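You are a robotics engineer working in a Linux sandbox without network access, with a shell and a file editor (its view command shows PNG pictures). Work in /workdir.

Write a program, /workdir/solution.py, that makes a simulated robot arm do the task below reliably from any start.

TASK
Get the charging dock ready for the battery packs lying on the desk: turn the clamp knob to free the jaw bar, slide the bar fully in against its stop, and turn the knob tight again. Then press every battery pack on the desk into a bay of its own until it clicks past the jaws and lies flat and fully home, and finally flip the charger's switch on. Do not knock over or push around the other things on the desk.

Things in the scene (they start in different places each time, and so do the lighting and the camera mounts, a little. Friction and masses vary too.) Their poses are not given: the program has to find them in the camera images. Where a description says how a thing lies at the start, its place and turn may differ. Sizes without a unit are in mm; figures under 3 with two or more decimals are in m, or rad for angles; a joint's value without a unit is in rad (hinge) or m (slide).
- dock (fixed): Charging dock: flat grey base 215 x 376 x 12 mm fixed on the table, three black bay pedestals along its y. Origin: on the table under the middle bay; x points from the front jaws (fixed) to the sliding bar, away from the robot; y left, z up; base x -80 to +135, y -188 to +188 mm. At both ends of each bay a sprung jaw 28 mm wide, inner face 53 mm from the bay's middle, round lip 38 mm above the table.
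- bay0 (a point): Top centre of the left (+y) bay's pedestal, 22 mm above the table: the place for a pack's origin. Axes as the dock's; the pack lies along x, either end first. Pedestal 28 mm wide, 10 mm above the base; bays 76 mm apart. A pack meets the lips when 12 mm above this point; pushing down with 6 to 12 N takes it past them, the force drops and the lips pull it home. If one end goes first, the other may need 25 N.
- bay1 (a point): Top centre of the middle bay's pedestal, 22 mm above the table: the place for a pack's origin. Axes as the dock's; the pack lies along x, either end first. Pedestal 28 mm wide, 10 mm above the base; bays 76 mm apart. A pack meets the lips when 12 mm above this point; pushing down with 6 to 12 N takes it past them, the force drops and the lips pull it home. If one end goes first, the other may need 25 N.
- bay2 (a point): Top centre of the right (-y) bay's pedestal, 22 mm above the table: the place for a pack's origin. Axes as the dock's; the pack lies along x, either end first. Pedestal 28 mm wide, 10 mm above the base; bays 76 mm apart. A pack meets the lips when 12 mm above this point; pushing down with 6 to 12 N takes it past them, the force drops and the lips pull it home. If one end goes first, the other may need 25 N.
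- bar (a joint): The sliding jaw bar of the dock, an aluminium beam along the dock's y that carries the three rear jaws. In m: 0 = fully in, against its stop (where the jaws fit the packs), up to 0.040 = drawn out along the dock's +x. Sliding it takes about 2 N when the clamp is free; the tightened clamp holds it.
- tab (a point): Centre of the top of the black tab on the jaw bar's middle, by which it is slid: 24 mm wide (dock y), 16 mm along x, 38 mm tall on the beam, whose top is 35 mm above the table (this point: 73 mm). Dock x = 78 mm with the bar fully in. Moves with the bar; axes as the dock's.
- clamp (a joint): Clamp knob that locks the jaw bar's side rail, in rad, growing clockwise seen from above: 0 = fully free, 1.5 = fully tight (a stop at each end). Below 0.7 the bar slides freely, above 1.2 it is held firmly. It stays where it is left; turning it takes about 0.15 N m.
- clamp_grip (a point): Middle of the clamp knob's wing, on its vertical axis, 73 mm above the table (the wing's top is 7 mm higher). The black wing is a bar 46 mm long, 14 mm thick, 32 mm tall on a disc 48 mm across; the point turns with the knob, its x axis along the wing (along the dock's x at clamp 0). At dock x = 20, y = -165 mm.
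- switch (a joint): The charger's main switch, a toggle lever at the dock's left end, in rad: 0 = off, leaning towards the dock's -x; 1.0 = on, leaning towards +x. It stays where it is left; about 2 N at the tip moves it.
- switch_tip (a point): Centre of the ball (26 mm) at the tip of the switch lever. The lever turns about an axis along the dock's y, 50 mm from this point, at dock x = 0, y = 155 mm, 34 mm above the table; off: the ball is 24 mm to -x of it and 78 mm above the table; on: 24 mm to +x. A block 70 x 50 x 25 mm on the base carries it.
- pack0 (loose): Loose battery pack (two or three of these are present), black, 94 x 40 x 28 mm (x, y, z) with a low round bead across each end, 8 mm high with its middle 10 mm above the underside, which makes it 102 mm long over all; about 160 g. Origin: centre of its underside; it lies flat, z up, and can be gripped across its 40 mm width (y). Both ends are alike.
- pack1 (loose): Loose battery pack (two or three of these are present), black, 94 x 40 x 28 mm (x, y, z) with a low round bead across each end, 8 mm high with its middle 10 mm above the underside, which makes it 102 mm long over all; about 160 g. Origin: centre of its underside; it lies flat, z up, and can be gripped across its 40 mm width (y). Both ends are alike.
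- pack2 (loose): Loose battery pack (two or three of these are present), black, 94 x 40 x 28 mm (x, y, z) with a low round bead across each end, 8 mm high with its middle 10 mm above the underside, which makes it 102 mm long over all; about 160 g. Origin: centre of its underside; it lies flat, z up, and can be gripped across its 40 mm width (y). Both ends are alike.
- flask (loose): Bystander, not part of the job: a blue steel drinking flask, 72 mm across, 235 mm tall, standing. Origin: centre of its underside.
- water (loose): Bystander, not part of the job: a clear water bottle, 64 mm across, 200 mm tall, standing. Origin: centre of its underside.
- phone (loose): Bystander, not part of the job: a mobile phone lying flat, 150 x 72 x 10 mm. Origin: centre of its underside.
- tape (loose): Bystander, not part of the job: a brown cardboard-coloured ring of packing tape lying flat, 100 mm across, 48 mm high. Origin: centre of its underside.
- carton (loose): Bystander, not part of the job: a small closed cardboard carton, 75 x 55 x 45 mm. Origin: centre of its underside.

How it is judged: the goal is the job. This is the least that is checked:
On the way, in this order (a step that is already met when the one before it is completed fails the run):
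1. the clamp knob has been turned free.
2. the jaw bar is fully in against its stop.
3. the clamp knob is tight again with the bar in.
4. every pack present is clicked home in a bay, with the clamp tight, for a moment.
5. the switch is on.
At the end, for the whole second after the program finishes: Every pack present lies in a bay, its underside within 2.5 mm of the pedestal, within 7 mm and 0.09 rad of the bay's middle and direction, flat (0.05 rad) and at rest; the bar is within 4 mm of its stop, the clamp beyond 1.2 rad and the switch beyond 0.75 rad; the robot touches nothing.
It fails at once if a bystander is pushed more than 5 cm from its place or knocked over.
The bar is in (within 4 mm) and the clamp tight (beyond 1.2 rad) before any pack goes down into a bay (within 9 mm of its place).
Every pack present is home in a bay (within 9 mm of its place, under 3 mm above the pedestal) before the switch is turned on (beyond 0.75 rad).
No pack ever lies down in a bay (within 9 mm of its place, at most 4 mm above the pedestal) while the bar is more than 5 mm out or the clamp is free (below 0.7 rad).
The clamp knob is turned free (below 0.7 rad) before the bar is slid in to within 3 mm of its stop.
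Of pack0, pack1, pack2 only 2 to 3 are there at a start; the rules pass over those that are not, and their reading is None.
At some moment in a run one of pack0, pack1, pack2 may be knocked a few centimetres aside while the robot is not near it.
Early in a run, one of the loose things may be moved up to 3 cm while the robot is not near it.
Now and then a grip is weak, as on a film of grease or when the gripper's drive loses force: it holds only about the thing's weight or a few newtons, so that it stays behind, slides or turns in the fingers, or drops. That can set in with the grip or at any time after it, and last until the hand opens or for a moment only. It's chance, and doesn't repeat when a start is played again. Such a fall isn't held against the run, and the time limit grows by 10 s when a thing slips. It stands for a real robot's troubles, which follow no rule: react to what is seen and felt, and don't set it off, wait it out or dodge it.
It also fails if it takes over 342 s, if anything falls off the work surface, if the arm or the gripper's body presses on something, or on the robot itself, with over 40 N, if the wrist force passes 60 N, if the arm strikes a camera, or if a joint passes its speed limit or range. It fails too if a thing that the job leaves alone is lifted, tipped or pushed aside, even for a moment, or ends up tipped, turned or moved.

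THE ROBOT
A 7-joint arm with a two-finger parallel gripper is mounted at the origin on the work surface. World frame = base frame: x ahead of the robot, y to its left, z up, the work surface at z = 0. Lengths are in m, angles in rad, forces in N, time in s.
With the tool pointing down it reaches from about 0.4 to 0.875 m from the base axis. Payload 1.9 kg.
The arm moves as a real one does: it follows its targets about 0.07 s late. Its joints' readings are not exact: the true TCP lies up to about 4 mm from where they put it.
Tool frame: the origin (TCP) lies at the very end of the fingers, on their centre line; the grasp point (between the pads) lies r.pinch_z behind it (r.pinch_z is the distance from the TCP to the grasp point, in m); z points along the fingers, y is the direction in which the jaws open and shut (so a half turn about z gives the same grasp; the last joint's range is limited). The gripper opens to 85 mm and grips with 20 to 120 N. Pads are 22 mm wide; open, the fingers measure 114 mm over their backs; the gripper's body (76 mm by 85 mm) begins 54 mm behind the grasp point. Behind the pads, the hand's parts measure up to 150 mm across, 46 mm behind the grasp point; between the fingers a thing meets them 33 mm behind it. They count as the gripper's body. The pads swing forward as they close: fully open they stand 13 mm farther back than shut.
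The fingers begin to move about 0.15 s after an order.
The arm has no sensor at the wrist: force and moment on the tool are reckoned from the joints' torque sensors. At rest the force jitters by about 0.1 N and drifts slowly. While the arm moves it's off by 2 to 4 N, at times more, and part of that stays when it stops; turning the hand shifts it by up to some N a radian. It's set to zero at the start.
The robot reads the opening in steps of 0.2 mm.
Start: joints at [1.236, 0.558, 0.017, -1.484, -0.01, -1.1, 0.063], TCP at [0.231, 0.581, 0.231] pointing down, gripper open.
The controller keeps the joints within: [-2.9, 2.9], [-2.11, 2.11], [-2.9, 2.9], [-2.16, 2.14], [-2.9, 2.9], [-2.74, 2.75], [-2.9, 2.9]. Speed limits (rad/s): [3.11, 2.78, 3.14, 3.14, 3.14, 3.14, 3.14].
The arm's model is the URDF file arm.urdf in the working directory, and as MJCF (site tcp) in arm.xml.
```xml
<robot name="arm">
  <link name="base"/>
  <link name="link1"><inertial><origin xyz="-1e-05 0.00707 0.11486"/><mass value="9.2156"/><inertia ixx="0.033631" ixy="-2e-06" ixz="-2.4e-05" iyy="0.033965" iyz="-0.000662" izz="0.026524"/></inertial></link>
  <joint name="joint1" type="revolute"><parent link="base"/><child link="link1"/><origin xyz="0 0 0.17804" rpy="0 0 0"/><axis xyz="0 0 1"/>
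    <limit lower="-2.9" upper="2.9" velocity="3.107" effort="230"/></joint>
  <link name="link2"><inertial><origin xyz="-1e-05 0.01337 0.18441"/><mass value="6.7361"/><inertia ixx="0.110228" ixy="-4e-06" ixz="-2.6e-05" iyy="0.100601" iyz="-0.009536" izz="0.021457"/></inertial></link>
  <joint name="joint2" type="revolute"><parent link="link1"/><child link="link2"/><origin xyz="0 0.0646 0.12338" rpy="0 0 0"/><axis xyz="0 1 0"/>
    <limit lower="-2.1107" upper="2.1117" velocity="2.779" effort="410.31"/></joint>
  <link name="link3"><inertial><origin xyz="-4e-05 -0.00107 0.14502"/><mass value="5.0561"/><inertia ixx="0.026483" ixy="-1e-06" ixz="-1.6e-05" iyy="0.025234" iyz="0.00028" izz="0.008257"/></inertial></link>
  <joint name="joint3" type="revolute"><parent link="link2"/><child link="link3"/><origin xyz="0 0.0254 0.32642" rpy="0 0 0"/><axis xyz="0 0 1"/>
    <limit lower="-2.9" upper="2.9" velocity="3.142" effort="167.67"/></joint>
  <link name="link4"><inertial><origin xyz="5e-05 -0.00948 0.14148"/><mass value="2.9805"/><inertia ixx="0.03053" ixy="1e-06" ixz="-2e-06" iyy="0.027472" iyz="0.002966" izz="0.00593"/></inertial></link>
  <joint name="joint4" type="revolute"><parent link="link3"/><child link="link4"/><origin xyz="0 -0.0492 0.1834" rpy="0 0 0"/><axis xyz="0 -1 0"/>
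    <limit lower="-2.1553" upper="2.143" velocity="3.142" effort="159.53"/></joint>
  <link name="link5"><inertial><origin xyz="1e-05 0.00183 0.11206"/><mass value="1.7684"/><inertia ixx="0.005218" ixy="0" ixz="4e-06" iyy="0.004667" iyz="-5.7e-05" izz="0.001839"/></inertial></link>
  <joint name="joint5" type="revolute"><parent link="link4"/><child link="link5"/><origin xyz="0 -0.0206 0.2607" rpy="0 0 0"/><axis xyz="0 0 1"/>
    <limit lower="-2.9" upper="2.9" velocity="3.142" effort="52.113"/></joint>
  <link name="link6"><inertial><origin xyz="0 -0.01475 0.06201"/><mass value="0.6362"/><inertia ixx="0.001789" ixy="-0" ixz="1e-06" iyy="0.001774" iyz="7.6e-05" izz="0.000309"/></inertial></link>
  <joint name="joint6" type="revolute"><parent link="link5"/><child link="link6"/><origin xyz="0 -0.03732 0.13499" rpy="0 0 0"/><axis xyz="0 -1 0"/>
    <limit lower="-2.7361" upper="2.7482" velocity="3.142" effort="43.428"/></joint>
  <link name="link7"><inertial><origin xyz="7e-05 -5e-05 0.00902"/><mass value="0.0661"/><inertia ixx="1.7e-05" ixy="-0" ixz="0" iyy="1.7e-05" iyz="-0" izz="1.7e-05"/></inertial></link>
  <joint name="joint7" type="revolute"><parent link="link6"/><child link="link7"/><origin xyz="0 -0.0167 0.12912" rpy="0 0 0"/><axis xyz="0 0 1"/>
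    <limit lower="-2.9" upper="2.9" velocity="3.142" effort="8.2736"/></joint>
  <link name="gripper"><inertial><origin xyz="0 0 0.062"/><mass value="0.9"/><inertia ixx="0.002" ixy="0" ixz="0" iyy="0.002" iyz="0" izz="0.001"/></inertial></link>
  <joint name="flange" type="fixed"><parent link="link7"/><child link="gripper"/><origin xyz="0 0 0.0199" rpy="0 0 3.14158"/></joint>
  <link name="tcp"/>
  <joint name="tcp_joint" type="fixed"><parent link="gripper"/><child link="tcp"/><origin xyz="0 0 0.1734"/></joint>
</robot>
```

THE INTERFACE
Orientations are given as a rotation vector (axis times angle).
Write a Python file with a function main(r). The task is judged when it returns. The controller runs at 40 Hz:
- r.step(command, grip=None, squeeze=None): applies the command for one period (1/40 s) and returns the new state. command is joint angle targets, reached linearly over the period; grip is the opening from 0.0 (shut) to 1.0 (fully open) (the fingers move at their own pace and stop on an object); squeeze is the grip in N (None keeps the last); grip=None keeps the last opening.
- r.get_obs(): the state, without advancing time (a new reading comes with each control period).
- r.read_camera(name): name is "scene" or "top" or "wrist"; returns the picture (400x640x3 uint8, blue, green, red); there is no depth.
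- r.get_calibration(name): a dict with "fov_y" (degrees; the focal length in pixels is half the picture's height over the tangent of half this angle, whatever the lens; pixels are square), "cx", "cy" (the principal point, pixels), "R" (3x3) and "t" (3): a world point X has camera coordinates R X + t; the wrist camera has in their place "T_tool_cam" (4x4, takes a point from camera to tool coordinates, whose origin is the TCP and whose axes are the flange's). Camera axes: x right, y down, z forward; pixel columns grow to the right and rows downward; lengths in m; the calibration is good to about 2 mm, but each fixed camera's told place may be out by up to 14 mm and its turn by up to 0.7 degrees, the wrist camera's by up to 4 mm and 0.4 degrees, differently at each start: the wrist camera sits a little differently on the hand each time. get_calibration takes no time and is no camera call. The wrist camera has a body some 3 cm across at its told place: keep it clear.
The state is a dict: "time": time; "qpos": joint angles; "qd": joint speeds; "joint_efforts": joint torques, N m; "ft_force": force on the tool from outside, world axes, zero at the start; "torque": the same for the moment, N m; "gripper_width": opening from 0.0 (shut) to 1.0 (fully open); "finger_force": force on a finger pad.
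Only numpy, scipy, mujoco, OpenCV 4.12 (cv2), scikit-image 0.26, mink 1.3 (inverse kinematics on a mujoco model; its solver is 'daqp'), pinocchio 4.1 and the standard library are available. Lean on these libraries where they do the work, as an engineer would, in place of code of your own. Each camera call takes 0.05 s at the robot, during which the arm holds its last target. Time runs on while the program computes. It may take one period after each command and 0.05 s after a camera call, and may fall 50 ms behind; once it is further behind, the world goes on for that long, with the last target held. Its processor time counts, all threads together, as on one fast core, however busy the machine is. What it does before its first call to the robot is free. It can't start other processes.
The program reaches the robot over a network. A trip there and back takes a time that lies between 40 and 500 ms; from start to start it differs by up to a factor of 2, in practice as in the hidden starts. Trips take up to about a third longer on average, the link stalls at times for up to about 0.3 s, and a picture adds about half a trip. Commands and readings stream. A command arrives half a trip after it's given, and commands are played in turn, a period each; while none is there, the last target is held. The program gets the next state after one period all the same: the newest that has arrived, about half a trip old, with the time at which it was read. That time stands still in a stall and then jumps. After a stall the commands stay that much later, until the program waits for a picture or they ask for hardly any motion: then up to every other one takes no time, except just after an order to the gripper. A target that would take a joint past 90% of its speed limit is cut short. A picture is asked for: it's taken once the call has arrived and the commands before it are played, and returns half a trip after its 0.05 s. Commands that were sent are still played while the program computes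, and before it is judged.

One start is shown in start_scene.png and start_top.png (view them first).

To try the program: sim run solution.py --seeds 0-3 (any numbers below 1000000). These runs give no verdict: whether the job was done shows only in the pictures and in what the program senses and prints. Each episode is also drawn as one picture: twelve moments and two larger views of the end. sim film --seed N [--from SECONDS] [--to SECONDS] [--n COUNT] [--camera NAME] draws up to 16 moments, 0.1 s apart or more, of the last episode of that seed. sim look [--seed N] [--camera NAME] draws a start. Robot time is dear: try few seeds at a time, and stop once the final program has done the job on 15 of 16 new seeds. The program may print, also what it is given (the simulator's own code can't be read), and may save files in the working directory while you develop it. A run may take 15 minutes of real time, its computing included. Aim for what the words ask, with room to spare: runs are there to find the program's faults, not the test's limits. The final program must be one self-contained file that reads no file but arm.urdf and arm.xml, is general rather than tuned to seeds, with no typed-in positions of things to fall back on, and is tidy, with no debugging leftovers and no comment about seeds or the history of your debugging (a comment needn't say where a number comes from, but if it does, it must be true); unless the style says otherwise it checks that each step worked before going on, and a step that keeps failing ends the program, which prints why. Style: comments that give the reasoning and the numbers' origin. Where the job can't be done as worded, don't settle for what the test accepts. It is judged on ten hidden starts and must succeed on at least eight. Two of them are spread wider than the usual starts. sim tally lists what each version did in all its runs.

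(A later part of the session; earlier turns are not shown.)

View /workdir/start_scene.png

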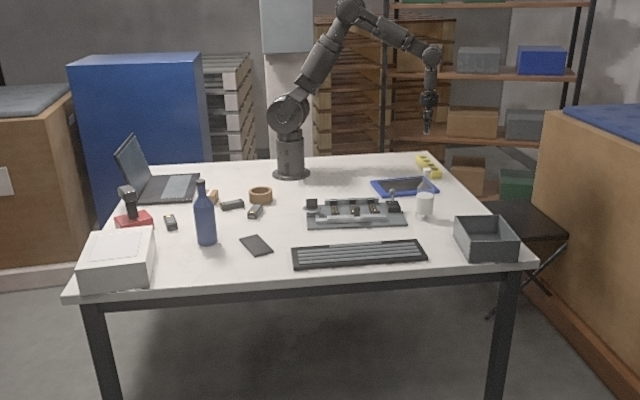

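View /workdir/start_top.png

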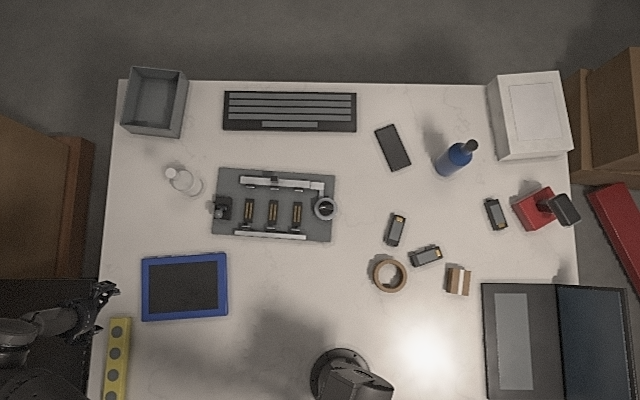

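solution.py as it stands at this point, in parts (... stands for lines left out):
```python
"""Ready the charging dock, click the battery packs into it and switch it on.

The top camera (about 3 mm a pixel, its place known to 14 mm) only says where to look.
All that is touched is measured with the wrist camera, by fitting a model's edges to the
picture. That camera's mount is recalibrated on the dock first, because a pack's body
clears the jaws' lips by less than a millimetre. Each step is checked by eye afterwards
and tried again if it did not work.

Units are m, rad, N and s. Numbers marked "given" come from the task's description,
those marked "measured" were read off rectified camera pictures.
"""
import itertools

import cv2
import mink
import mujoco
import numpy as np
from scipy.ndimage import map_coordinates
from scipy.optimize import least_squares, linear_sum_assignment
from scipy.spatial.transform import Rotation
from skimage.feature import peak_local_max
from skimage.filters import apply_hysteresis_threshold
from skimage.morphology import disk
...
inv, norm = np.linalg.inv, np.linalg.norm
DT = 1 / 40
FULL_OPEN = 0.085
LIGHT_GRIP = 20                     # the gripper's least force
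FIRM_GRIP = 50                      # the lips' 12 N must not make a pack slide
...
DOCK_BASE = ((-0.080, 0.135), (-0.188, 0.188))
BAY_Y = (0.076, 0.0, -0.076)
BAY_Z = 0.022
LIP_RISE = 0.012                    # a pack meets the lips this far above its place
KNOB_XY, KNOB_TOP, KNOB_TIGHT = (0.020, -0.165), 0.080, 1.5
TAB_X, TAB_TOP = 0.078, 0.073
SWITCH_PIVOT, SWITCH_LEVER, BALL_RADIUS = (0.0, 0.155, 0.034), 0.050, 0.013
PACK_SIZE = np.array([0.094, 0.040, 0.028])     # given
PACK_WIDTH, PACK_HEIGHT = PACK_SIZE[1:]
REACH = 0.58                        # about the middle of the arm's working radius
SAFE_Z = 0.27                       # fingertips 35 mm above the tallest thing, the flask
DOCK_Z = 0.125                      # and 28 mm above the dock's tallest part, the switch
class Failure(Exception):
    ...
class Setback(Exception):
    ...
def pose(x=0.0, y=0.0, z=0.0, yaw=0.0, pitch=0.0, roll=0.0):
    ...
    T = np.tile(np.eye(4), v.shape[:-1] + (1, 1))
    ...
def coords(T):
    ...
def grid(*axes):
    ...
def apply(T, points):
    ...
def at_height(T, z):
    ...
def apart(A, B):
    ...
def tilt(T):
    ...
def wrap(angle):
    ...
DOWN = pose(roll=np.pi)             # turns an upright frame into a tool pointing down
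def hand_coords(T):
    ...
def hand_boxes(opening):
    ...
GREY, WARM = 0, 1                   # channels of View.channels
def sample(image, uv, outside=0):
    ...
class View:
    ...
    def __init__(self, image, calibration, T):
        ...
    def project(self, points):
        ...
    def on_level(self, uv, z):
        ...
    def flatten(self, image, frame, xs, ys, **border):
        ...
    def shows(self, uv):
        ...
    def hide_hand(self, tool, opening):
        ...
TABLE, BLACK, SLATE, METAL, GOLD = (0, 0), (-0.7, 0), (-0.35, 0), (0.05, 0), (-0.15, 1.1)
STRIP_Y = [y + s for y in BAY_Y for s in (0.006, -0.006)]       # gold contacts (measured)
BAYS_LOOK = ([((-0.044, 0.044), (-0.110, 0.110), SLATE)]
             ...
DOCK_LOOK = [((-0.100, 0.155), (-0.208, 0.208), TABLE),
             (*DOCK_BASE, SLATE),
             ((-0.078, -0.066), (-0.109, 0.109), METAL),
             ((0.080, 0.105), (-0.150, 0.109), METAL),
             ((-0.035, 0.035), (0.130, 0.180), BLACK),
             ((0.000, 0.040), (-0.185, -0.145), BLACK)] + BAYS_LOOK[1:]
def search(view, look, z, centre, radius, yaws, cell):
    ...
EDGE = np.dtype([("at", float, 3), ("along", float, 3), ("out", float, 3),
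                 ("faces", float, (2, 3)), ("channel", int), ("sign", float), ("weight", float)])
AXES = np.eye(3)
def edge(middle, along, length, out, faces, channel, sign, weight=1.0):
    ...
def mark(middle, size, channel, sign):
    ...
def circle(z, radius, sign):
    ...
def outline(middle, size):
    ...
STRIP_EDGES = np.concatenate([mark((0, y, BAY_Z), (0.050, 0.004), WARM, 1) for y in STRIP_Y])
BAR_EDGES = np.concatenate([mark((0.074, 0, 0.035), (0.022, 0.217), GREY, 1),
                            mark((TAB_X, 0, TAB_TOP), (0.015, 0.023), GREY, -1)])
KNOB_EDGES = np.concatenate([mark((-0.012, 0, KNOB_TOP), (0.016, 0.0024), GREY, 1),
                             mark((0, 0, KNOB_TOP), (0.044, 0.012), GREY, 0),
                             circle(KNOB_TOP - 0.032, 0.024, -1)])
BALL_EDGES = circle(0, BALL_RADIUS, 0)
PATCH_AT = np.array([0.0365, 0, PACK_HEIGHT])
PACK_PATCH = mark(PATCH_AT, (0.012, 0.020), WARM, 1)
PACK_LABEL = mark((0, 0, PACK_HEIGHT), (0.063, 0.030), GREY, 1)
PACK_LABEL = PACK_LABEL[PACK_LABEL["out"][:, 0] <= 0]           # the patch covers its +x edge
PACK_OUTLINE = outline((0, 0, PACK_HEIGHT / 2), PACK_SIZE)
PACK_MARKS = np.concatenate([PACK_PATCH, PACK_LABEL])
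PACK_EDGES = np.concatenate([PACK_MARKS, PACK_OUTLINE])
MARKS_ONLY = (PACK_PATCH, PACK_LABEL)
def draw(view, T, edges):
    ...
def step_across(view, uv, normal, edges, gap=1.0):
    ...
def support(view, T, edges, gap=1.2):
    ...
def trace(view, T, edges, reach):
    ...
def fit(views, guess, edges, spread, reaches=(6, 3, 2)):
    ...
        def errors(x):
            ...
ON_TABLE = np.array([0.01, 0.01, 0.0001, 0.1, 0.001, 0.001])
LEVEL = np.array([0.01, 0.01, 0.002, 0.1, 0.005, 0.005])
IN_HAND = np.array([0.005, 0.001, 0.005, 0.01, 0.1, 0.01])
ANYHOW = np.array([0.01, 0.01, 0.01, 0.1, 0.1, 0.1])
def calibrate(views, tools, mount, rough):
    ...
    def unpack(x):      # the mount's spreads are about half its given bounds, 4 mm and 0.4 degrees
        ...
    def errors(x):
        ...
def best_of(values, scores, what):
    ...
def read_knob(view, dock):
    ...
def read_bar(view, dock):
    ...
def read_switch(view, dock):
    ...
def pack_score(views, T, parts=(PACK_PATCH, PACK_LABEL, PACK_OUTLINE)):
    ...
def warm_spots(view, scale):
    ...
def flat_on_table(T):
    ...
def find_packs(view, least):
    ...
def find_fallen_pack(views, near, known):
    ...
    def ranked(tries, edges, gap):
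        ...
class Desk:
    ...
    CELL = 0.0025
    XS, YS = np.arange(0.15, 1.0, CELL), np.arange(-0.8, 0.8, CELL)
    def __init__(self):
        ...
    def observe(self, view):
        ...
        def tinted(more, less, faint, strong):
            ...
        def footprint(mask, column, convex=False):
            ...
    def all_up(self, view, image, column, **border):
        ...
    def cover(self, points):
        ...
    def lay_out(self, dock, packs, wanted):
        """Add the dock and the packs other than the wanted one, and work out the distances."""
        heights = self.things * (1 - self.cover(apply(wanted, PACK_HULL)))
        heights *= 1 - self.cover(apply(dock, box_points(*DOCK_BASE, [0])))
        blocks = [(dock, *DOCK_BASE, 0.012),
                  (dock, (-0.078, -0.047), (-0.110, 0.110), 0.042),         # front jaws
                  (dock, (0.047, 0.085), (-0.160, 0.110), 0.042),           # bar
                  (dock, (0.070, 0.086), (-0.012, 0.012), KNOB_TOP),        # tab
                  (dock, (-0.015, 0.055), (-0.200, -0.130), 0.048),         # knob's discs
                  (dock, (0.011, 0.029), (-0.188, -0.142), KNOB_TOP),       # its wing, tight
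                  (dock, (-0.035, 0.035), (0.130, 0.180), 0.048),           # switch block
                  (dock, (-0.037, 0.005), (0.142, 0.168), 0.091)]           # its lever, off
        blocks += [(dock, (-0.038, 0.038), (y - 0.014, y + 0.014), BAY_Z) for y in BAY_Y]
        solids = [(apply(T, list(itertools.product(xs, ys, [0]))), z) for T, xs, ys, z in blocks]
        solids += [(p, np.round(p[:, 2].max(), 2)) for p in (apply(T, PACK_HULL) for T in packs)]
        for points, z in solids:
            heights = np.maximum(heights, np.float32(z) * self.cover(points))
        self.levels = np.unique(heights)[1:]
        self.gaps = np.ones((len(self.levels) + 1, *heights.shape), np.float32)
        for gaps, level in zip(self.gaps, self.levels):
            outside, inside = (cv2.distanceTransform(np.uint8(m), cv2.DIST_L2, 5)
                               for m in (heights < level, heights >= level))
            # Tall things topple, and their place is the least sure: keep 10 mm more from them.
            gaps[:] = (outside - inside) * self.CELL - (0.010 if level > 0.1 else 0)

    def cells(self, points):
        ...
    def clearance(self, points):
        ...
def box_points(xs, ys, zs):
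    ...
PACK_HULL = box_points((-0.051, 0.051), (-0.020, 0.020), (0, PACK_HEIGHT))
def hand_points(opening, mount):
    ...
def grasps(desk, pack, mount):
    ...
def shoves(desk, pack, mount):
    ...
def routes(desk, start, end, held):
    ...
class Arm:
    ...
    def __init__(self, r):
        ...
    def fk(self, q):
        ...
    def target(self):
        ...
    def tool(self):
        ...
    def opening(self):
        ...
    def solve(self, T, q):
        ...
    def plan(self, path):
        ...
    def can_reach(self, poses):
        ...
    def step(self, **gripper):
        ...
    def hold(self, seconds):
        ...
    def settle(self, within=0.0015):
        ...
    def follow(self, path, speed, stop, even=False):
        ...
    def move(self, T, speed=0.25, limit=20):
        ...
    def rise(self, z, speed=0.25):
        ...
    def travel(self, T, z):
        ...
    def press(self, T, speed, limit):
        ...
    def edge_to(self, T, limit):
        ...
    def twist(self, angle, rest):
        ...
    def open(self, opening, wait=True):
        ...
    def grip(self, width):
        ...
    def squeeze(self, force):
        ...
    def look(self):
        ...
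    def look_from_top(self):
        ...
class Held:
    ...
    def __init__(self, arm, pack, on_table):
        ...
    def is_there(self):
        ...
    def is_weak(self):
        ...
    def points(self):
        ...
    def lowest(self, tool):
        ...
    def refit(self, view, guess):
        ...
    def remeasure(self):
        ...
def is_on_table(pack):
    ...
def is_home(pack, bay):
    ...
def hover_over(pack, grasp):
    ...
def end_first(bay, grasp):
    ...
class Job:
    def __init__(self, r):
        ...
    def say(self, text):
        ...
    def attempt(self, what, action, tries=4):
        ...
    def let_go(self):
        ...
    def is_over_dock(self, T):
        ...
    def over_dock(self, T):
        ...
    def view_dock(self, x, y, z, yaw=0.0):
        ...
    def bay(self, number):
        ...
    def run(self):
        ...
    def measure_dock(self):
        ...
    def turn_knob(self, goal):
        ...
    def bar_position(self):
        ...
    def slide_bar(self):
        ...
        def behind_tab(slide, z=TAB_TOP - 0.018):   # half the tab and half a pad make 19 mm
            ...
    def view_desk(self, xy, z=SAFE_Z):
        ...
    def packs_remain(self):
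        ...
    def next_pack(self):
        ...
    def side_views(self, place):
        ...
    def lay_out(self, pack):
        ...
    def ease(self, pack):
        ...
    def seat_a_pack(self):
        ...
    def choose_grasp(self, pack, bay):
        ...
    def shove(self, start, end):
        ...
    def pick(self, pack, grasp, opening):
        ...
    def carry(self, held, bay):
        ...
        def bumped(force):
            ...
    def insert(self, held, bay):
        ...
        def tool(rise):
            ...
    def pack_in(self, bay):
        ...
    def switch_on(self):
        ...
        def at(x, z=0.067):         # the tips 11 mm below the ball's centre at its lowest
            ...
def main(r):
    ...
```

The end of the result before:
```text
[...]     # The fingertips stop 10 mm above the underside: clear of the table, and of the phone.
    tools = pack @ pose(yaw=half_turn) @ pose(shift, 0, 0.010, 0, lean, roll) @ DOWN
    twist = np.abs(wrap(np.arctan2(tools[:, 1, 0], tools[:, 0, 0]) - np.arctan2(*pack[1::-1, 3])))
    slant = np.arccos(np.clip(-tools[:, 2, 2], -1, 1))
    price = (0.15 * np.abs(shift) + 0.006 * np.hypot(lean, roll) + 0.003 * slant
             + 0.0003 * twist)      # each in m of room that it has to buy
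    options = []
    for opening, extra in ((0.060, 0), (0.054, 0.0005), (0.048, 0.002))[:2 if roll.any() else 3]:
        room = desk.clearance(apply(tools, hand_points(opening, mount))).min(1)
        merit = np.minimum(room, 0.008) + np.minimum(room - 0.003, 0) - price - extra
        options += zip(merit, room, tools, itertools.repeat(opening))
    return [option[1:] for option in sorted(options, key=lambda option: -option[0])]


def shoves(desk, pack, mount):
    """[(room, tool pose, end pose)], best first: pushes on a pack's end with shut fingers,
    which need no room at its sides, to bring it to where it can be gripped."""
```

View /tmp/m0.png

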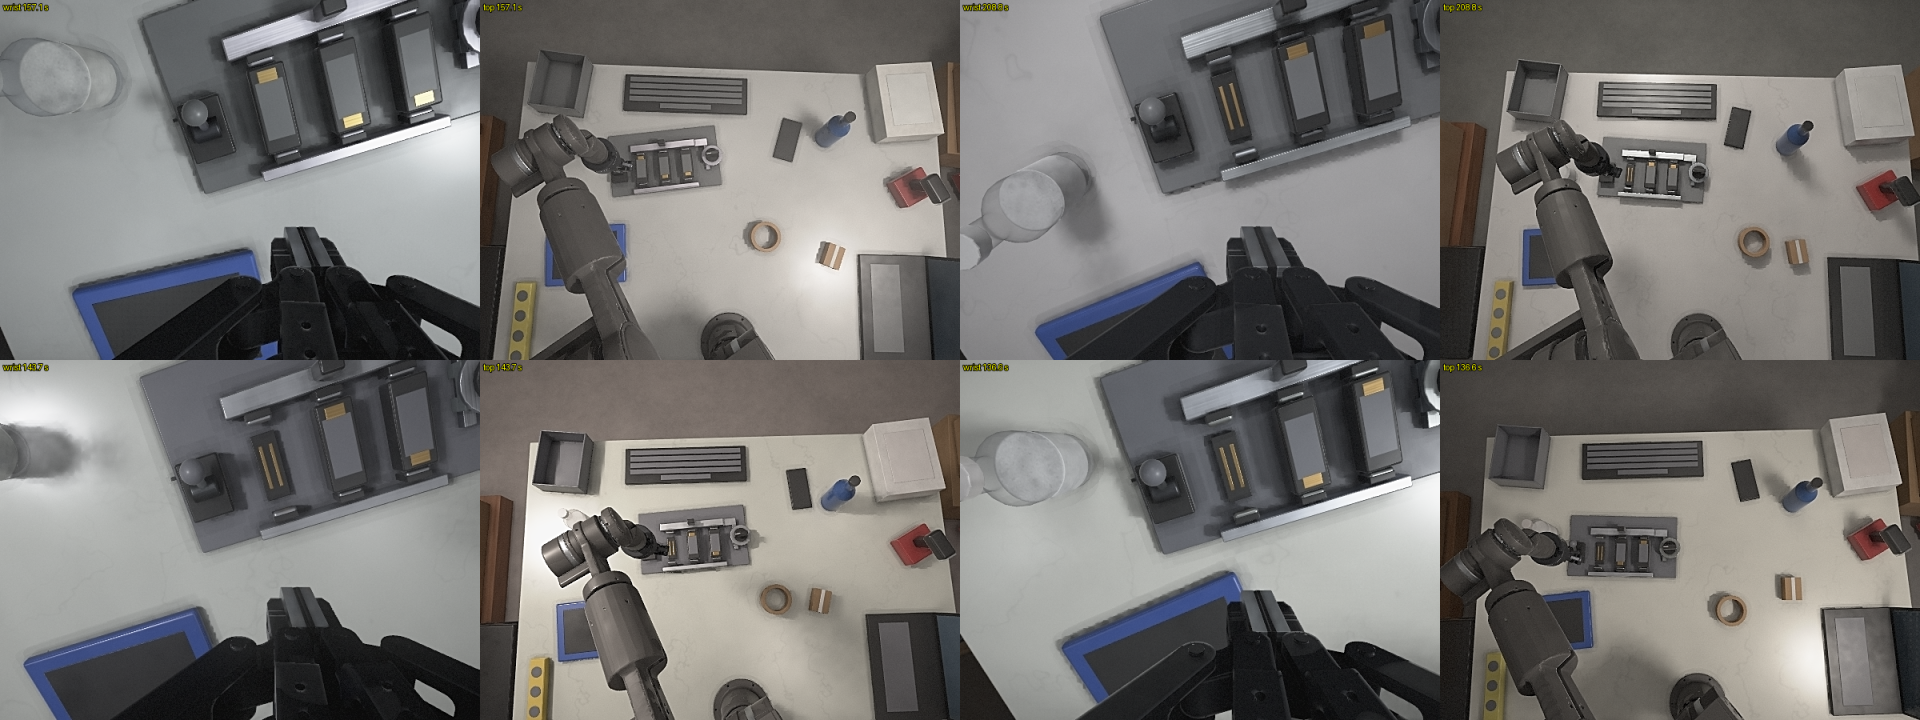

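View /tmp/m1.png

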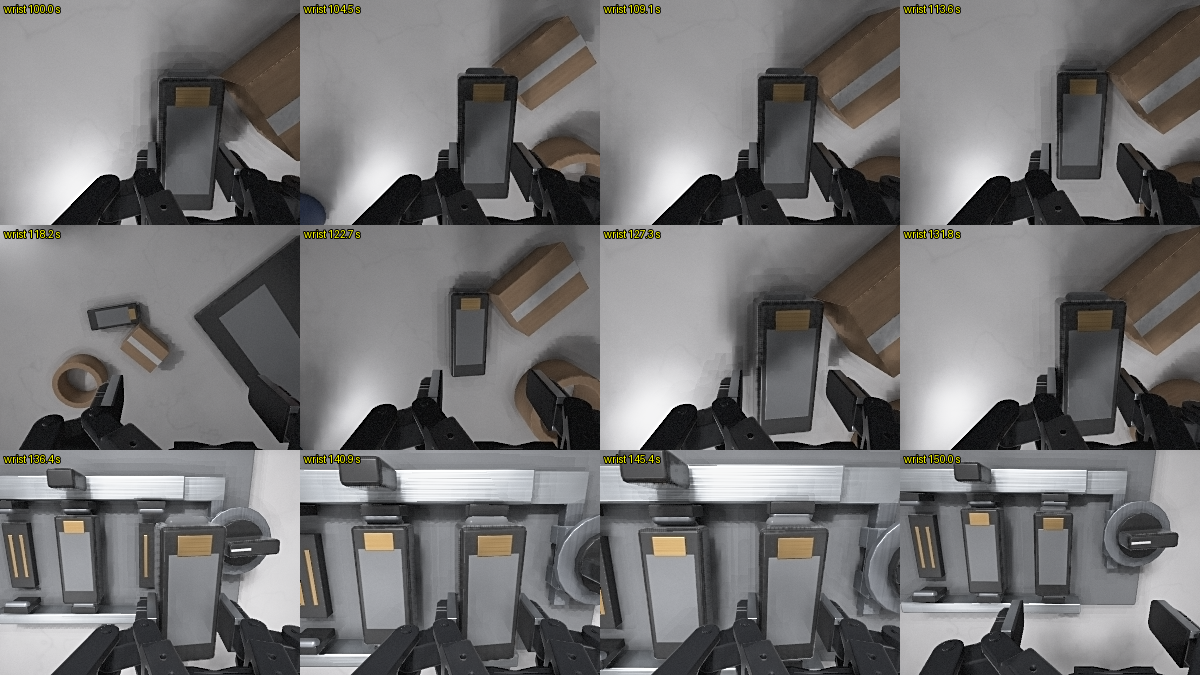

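```bash
cd /workdir; python - <<'E'
exec(open('dev/ed.py').read())
rep('''and tried again if it did not work.
''','''and tried again if it did not work. A pack that slips is looked for and picked up again,
provided that its label still faces upwards; otherwise the program stops and says so.
''')
rep('''those marked "measured" were read off rectified camera pictures.''','''those marked "measured" from the robot's own pictures and sensor readings. Thresholds,
speeds and margins are choices made to suit these.''')
rep('''        blocks = [(dock, *DOCK_BASE, 0.012),''','''        # The dock as it is with the bar in and the clamp tight; sizes given or measured.
        blocks = [(dock, *DOCK_BASE, 0.012),''')
save()
E
cp solution.py dev/v2.py; time sim run solution.py --seeds 2001-2004
```

```text
seed 2001: ran (159.69 s, 2.47 s of it while the program computed)
  peaks (forces smoothed over 0.04 s; joint_speed as a share of its limit): {'wrist_N': 25.33, 'joint_speed': 0.58}
  printed:
      13.2 s  dock at [0.53  0.197], turned 0.18 rad
      23.4 s  clamp at 0.15 rad
      33.7 s  sliding the bar in: the hand bumped into something
      36.1 s  bar at -0.1 mm
      46.7 s  clamp at 1.52 rad
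      50.5 s  pack at [ 0.553 -0.231  0.   ], 40 mm of room for the hand
      81.6 s  pack home in bay 0
      85.0 s  pack at [ 0.644 -0.245  0.   ], 20 mm of room for the hand
     113.7 s  pack home in bay 1
     117.2 s  pack at [ 0.442 -0.298  0.   ], 76 mm of room for the hand
     144.7 s  pack home in bay 2
     157.4 s  switch at 0.99 rad
     158.3 s  done
seed 2002: ran (135.9 s, 2.78 s of it while the program computed)
  peaks (forces smoothed over 0.04 s; joint_speed as a share of its limit): {'wrist_N': 29.04, 'joint_speed': 0.58}
  printed:
      12.7 s  dock at [0.554 0.152], turned -0.14 rad
      23.2 s  clamp at 0.11 rad
      32.6 s  sliding the bar in: the hand bumped into something
      34.8 s  bar at -0.0 mm
      44.3 s  clamp at 1.49 rad
      47.8 s  pack at [ 0.461 -0.111  0.   ], 40 mm of room for the hand
      77.7 s  pack home in bay 1
      80.7 s  pack at [ 0.507 -0.314  0.   ], 55 mm of room for the hand
     109.6 s  pack home in bay 2
     133.7 s  switch at 0.99 rad
     134.5 s  done
seed 2003: ran (162.24 s, 2.23 s of it while the program computed)
  peaks (forces smoothed over 0.04 s; joint_speed as a share of its limit): {'wrist_N': 25.52, 'joint_speed': 0.58}
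  printed:
      12.4 s  dock at [0.526 0.263], turned 0.19 rad
      23.5 s  clamp at 0.08 rad
      35.9 s  bar at -0.1 mm
      46.0 s  clamp at 1.52 rad
      49.3 s  pack at [ 0.51  -0.067  0.   ], 54 mm of room for the hand
      78.2 s  pack home in bay 0
      82.5 s  pack at [ 0.61  -0.202  0.   ], 15 mm of room for the hand
     110.0 s  pack home in bay 1
     113.7 s  pack at [ 0.44  -0.311  0.   ], 8 mm of room for the hand
     146.8 s  pack home in bay 2
     160.0 s  switch at 0.99 rad
     160.9 s  done
seed 2004: ran (189.59 s, 4.04 s of it while the program computed)
  peaks (forces smoothed over 0.04 s; joint_speed as a share of its limit): {'wrist_N': 17.75, 'joint_speed': 0.58}
  printed:
      13.8 s  dock at [0.53  0.156], turned 0.06 rad
      24.2 s  clamp at 0.06 rad
      33.2 s  sliding the bar in: the hand bumped into something
      35.5 s  bar at 0.3 mm
      45.5 s  clamp at 1.50 rad
      48.9 s  pack at [ 0.617 -0.123  0.   ], 54 mm of room for the hand
      77.5 s  pack home in bay 1
      80.5 s  pack at [ 0.453 -0.296  0.   ], 62 mm of room for the hand
      90.1 s  seating a pack: the grip is weak, so it was let go
      99.4 s  pack at [ 0.453 -0.295  0.   ], 62 mm of room for the hand
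     129.7 s  seating a pack: it is not home
     135.7 s  pack at [0.534 0.08  0.03 ], 8 mm of room for the hand
     163.4 s  pack home in bay 2
     187.3 s  switch at 1.01 rad
     188.2 s  done
seed 2001 drawn, picture: /workdir/pics/film_26_2001.png
seed 2002 drawn, picture: /workdir/pics/film_26_2002.png
seed 2003 drawn, picture: /workdir/pics/film_26_2003.png
seed 2004 drawn, picture: /workdir/pics/film_26_2004.png
4 run

real	5m42.294s
user	0m0.044s
sys	0m0.016s
```

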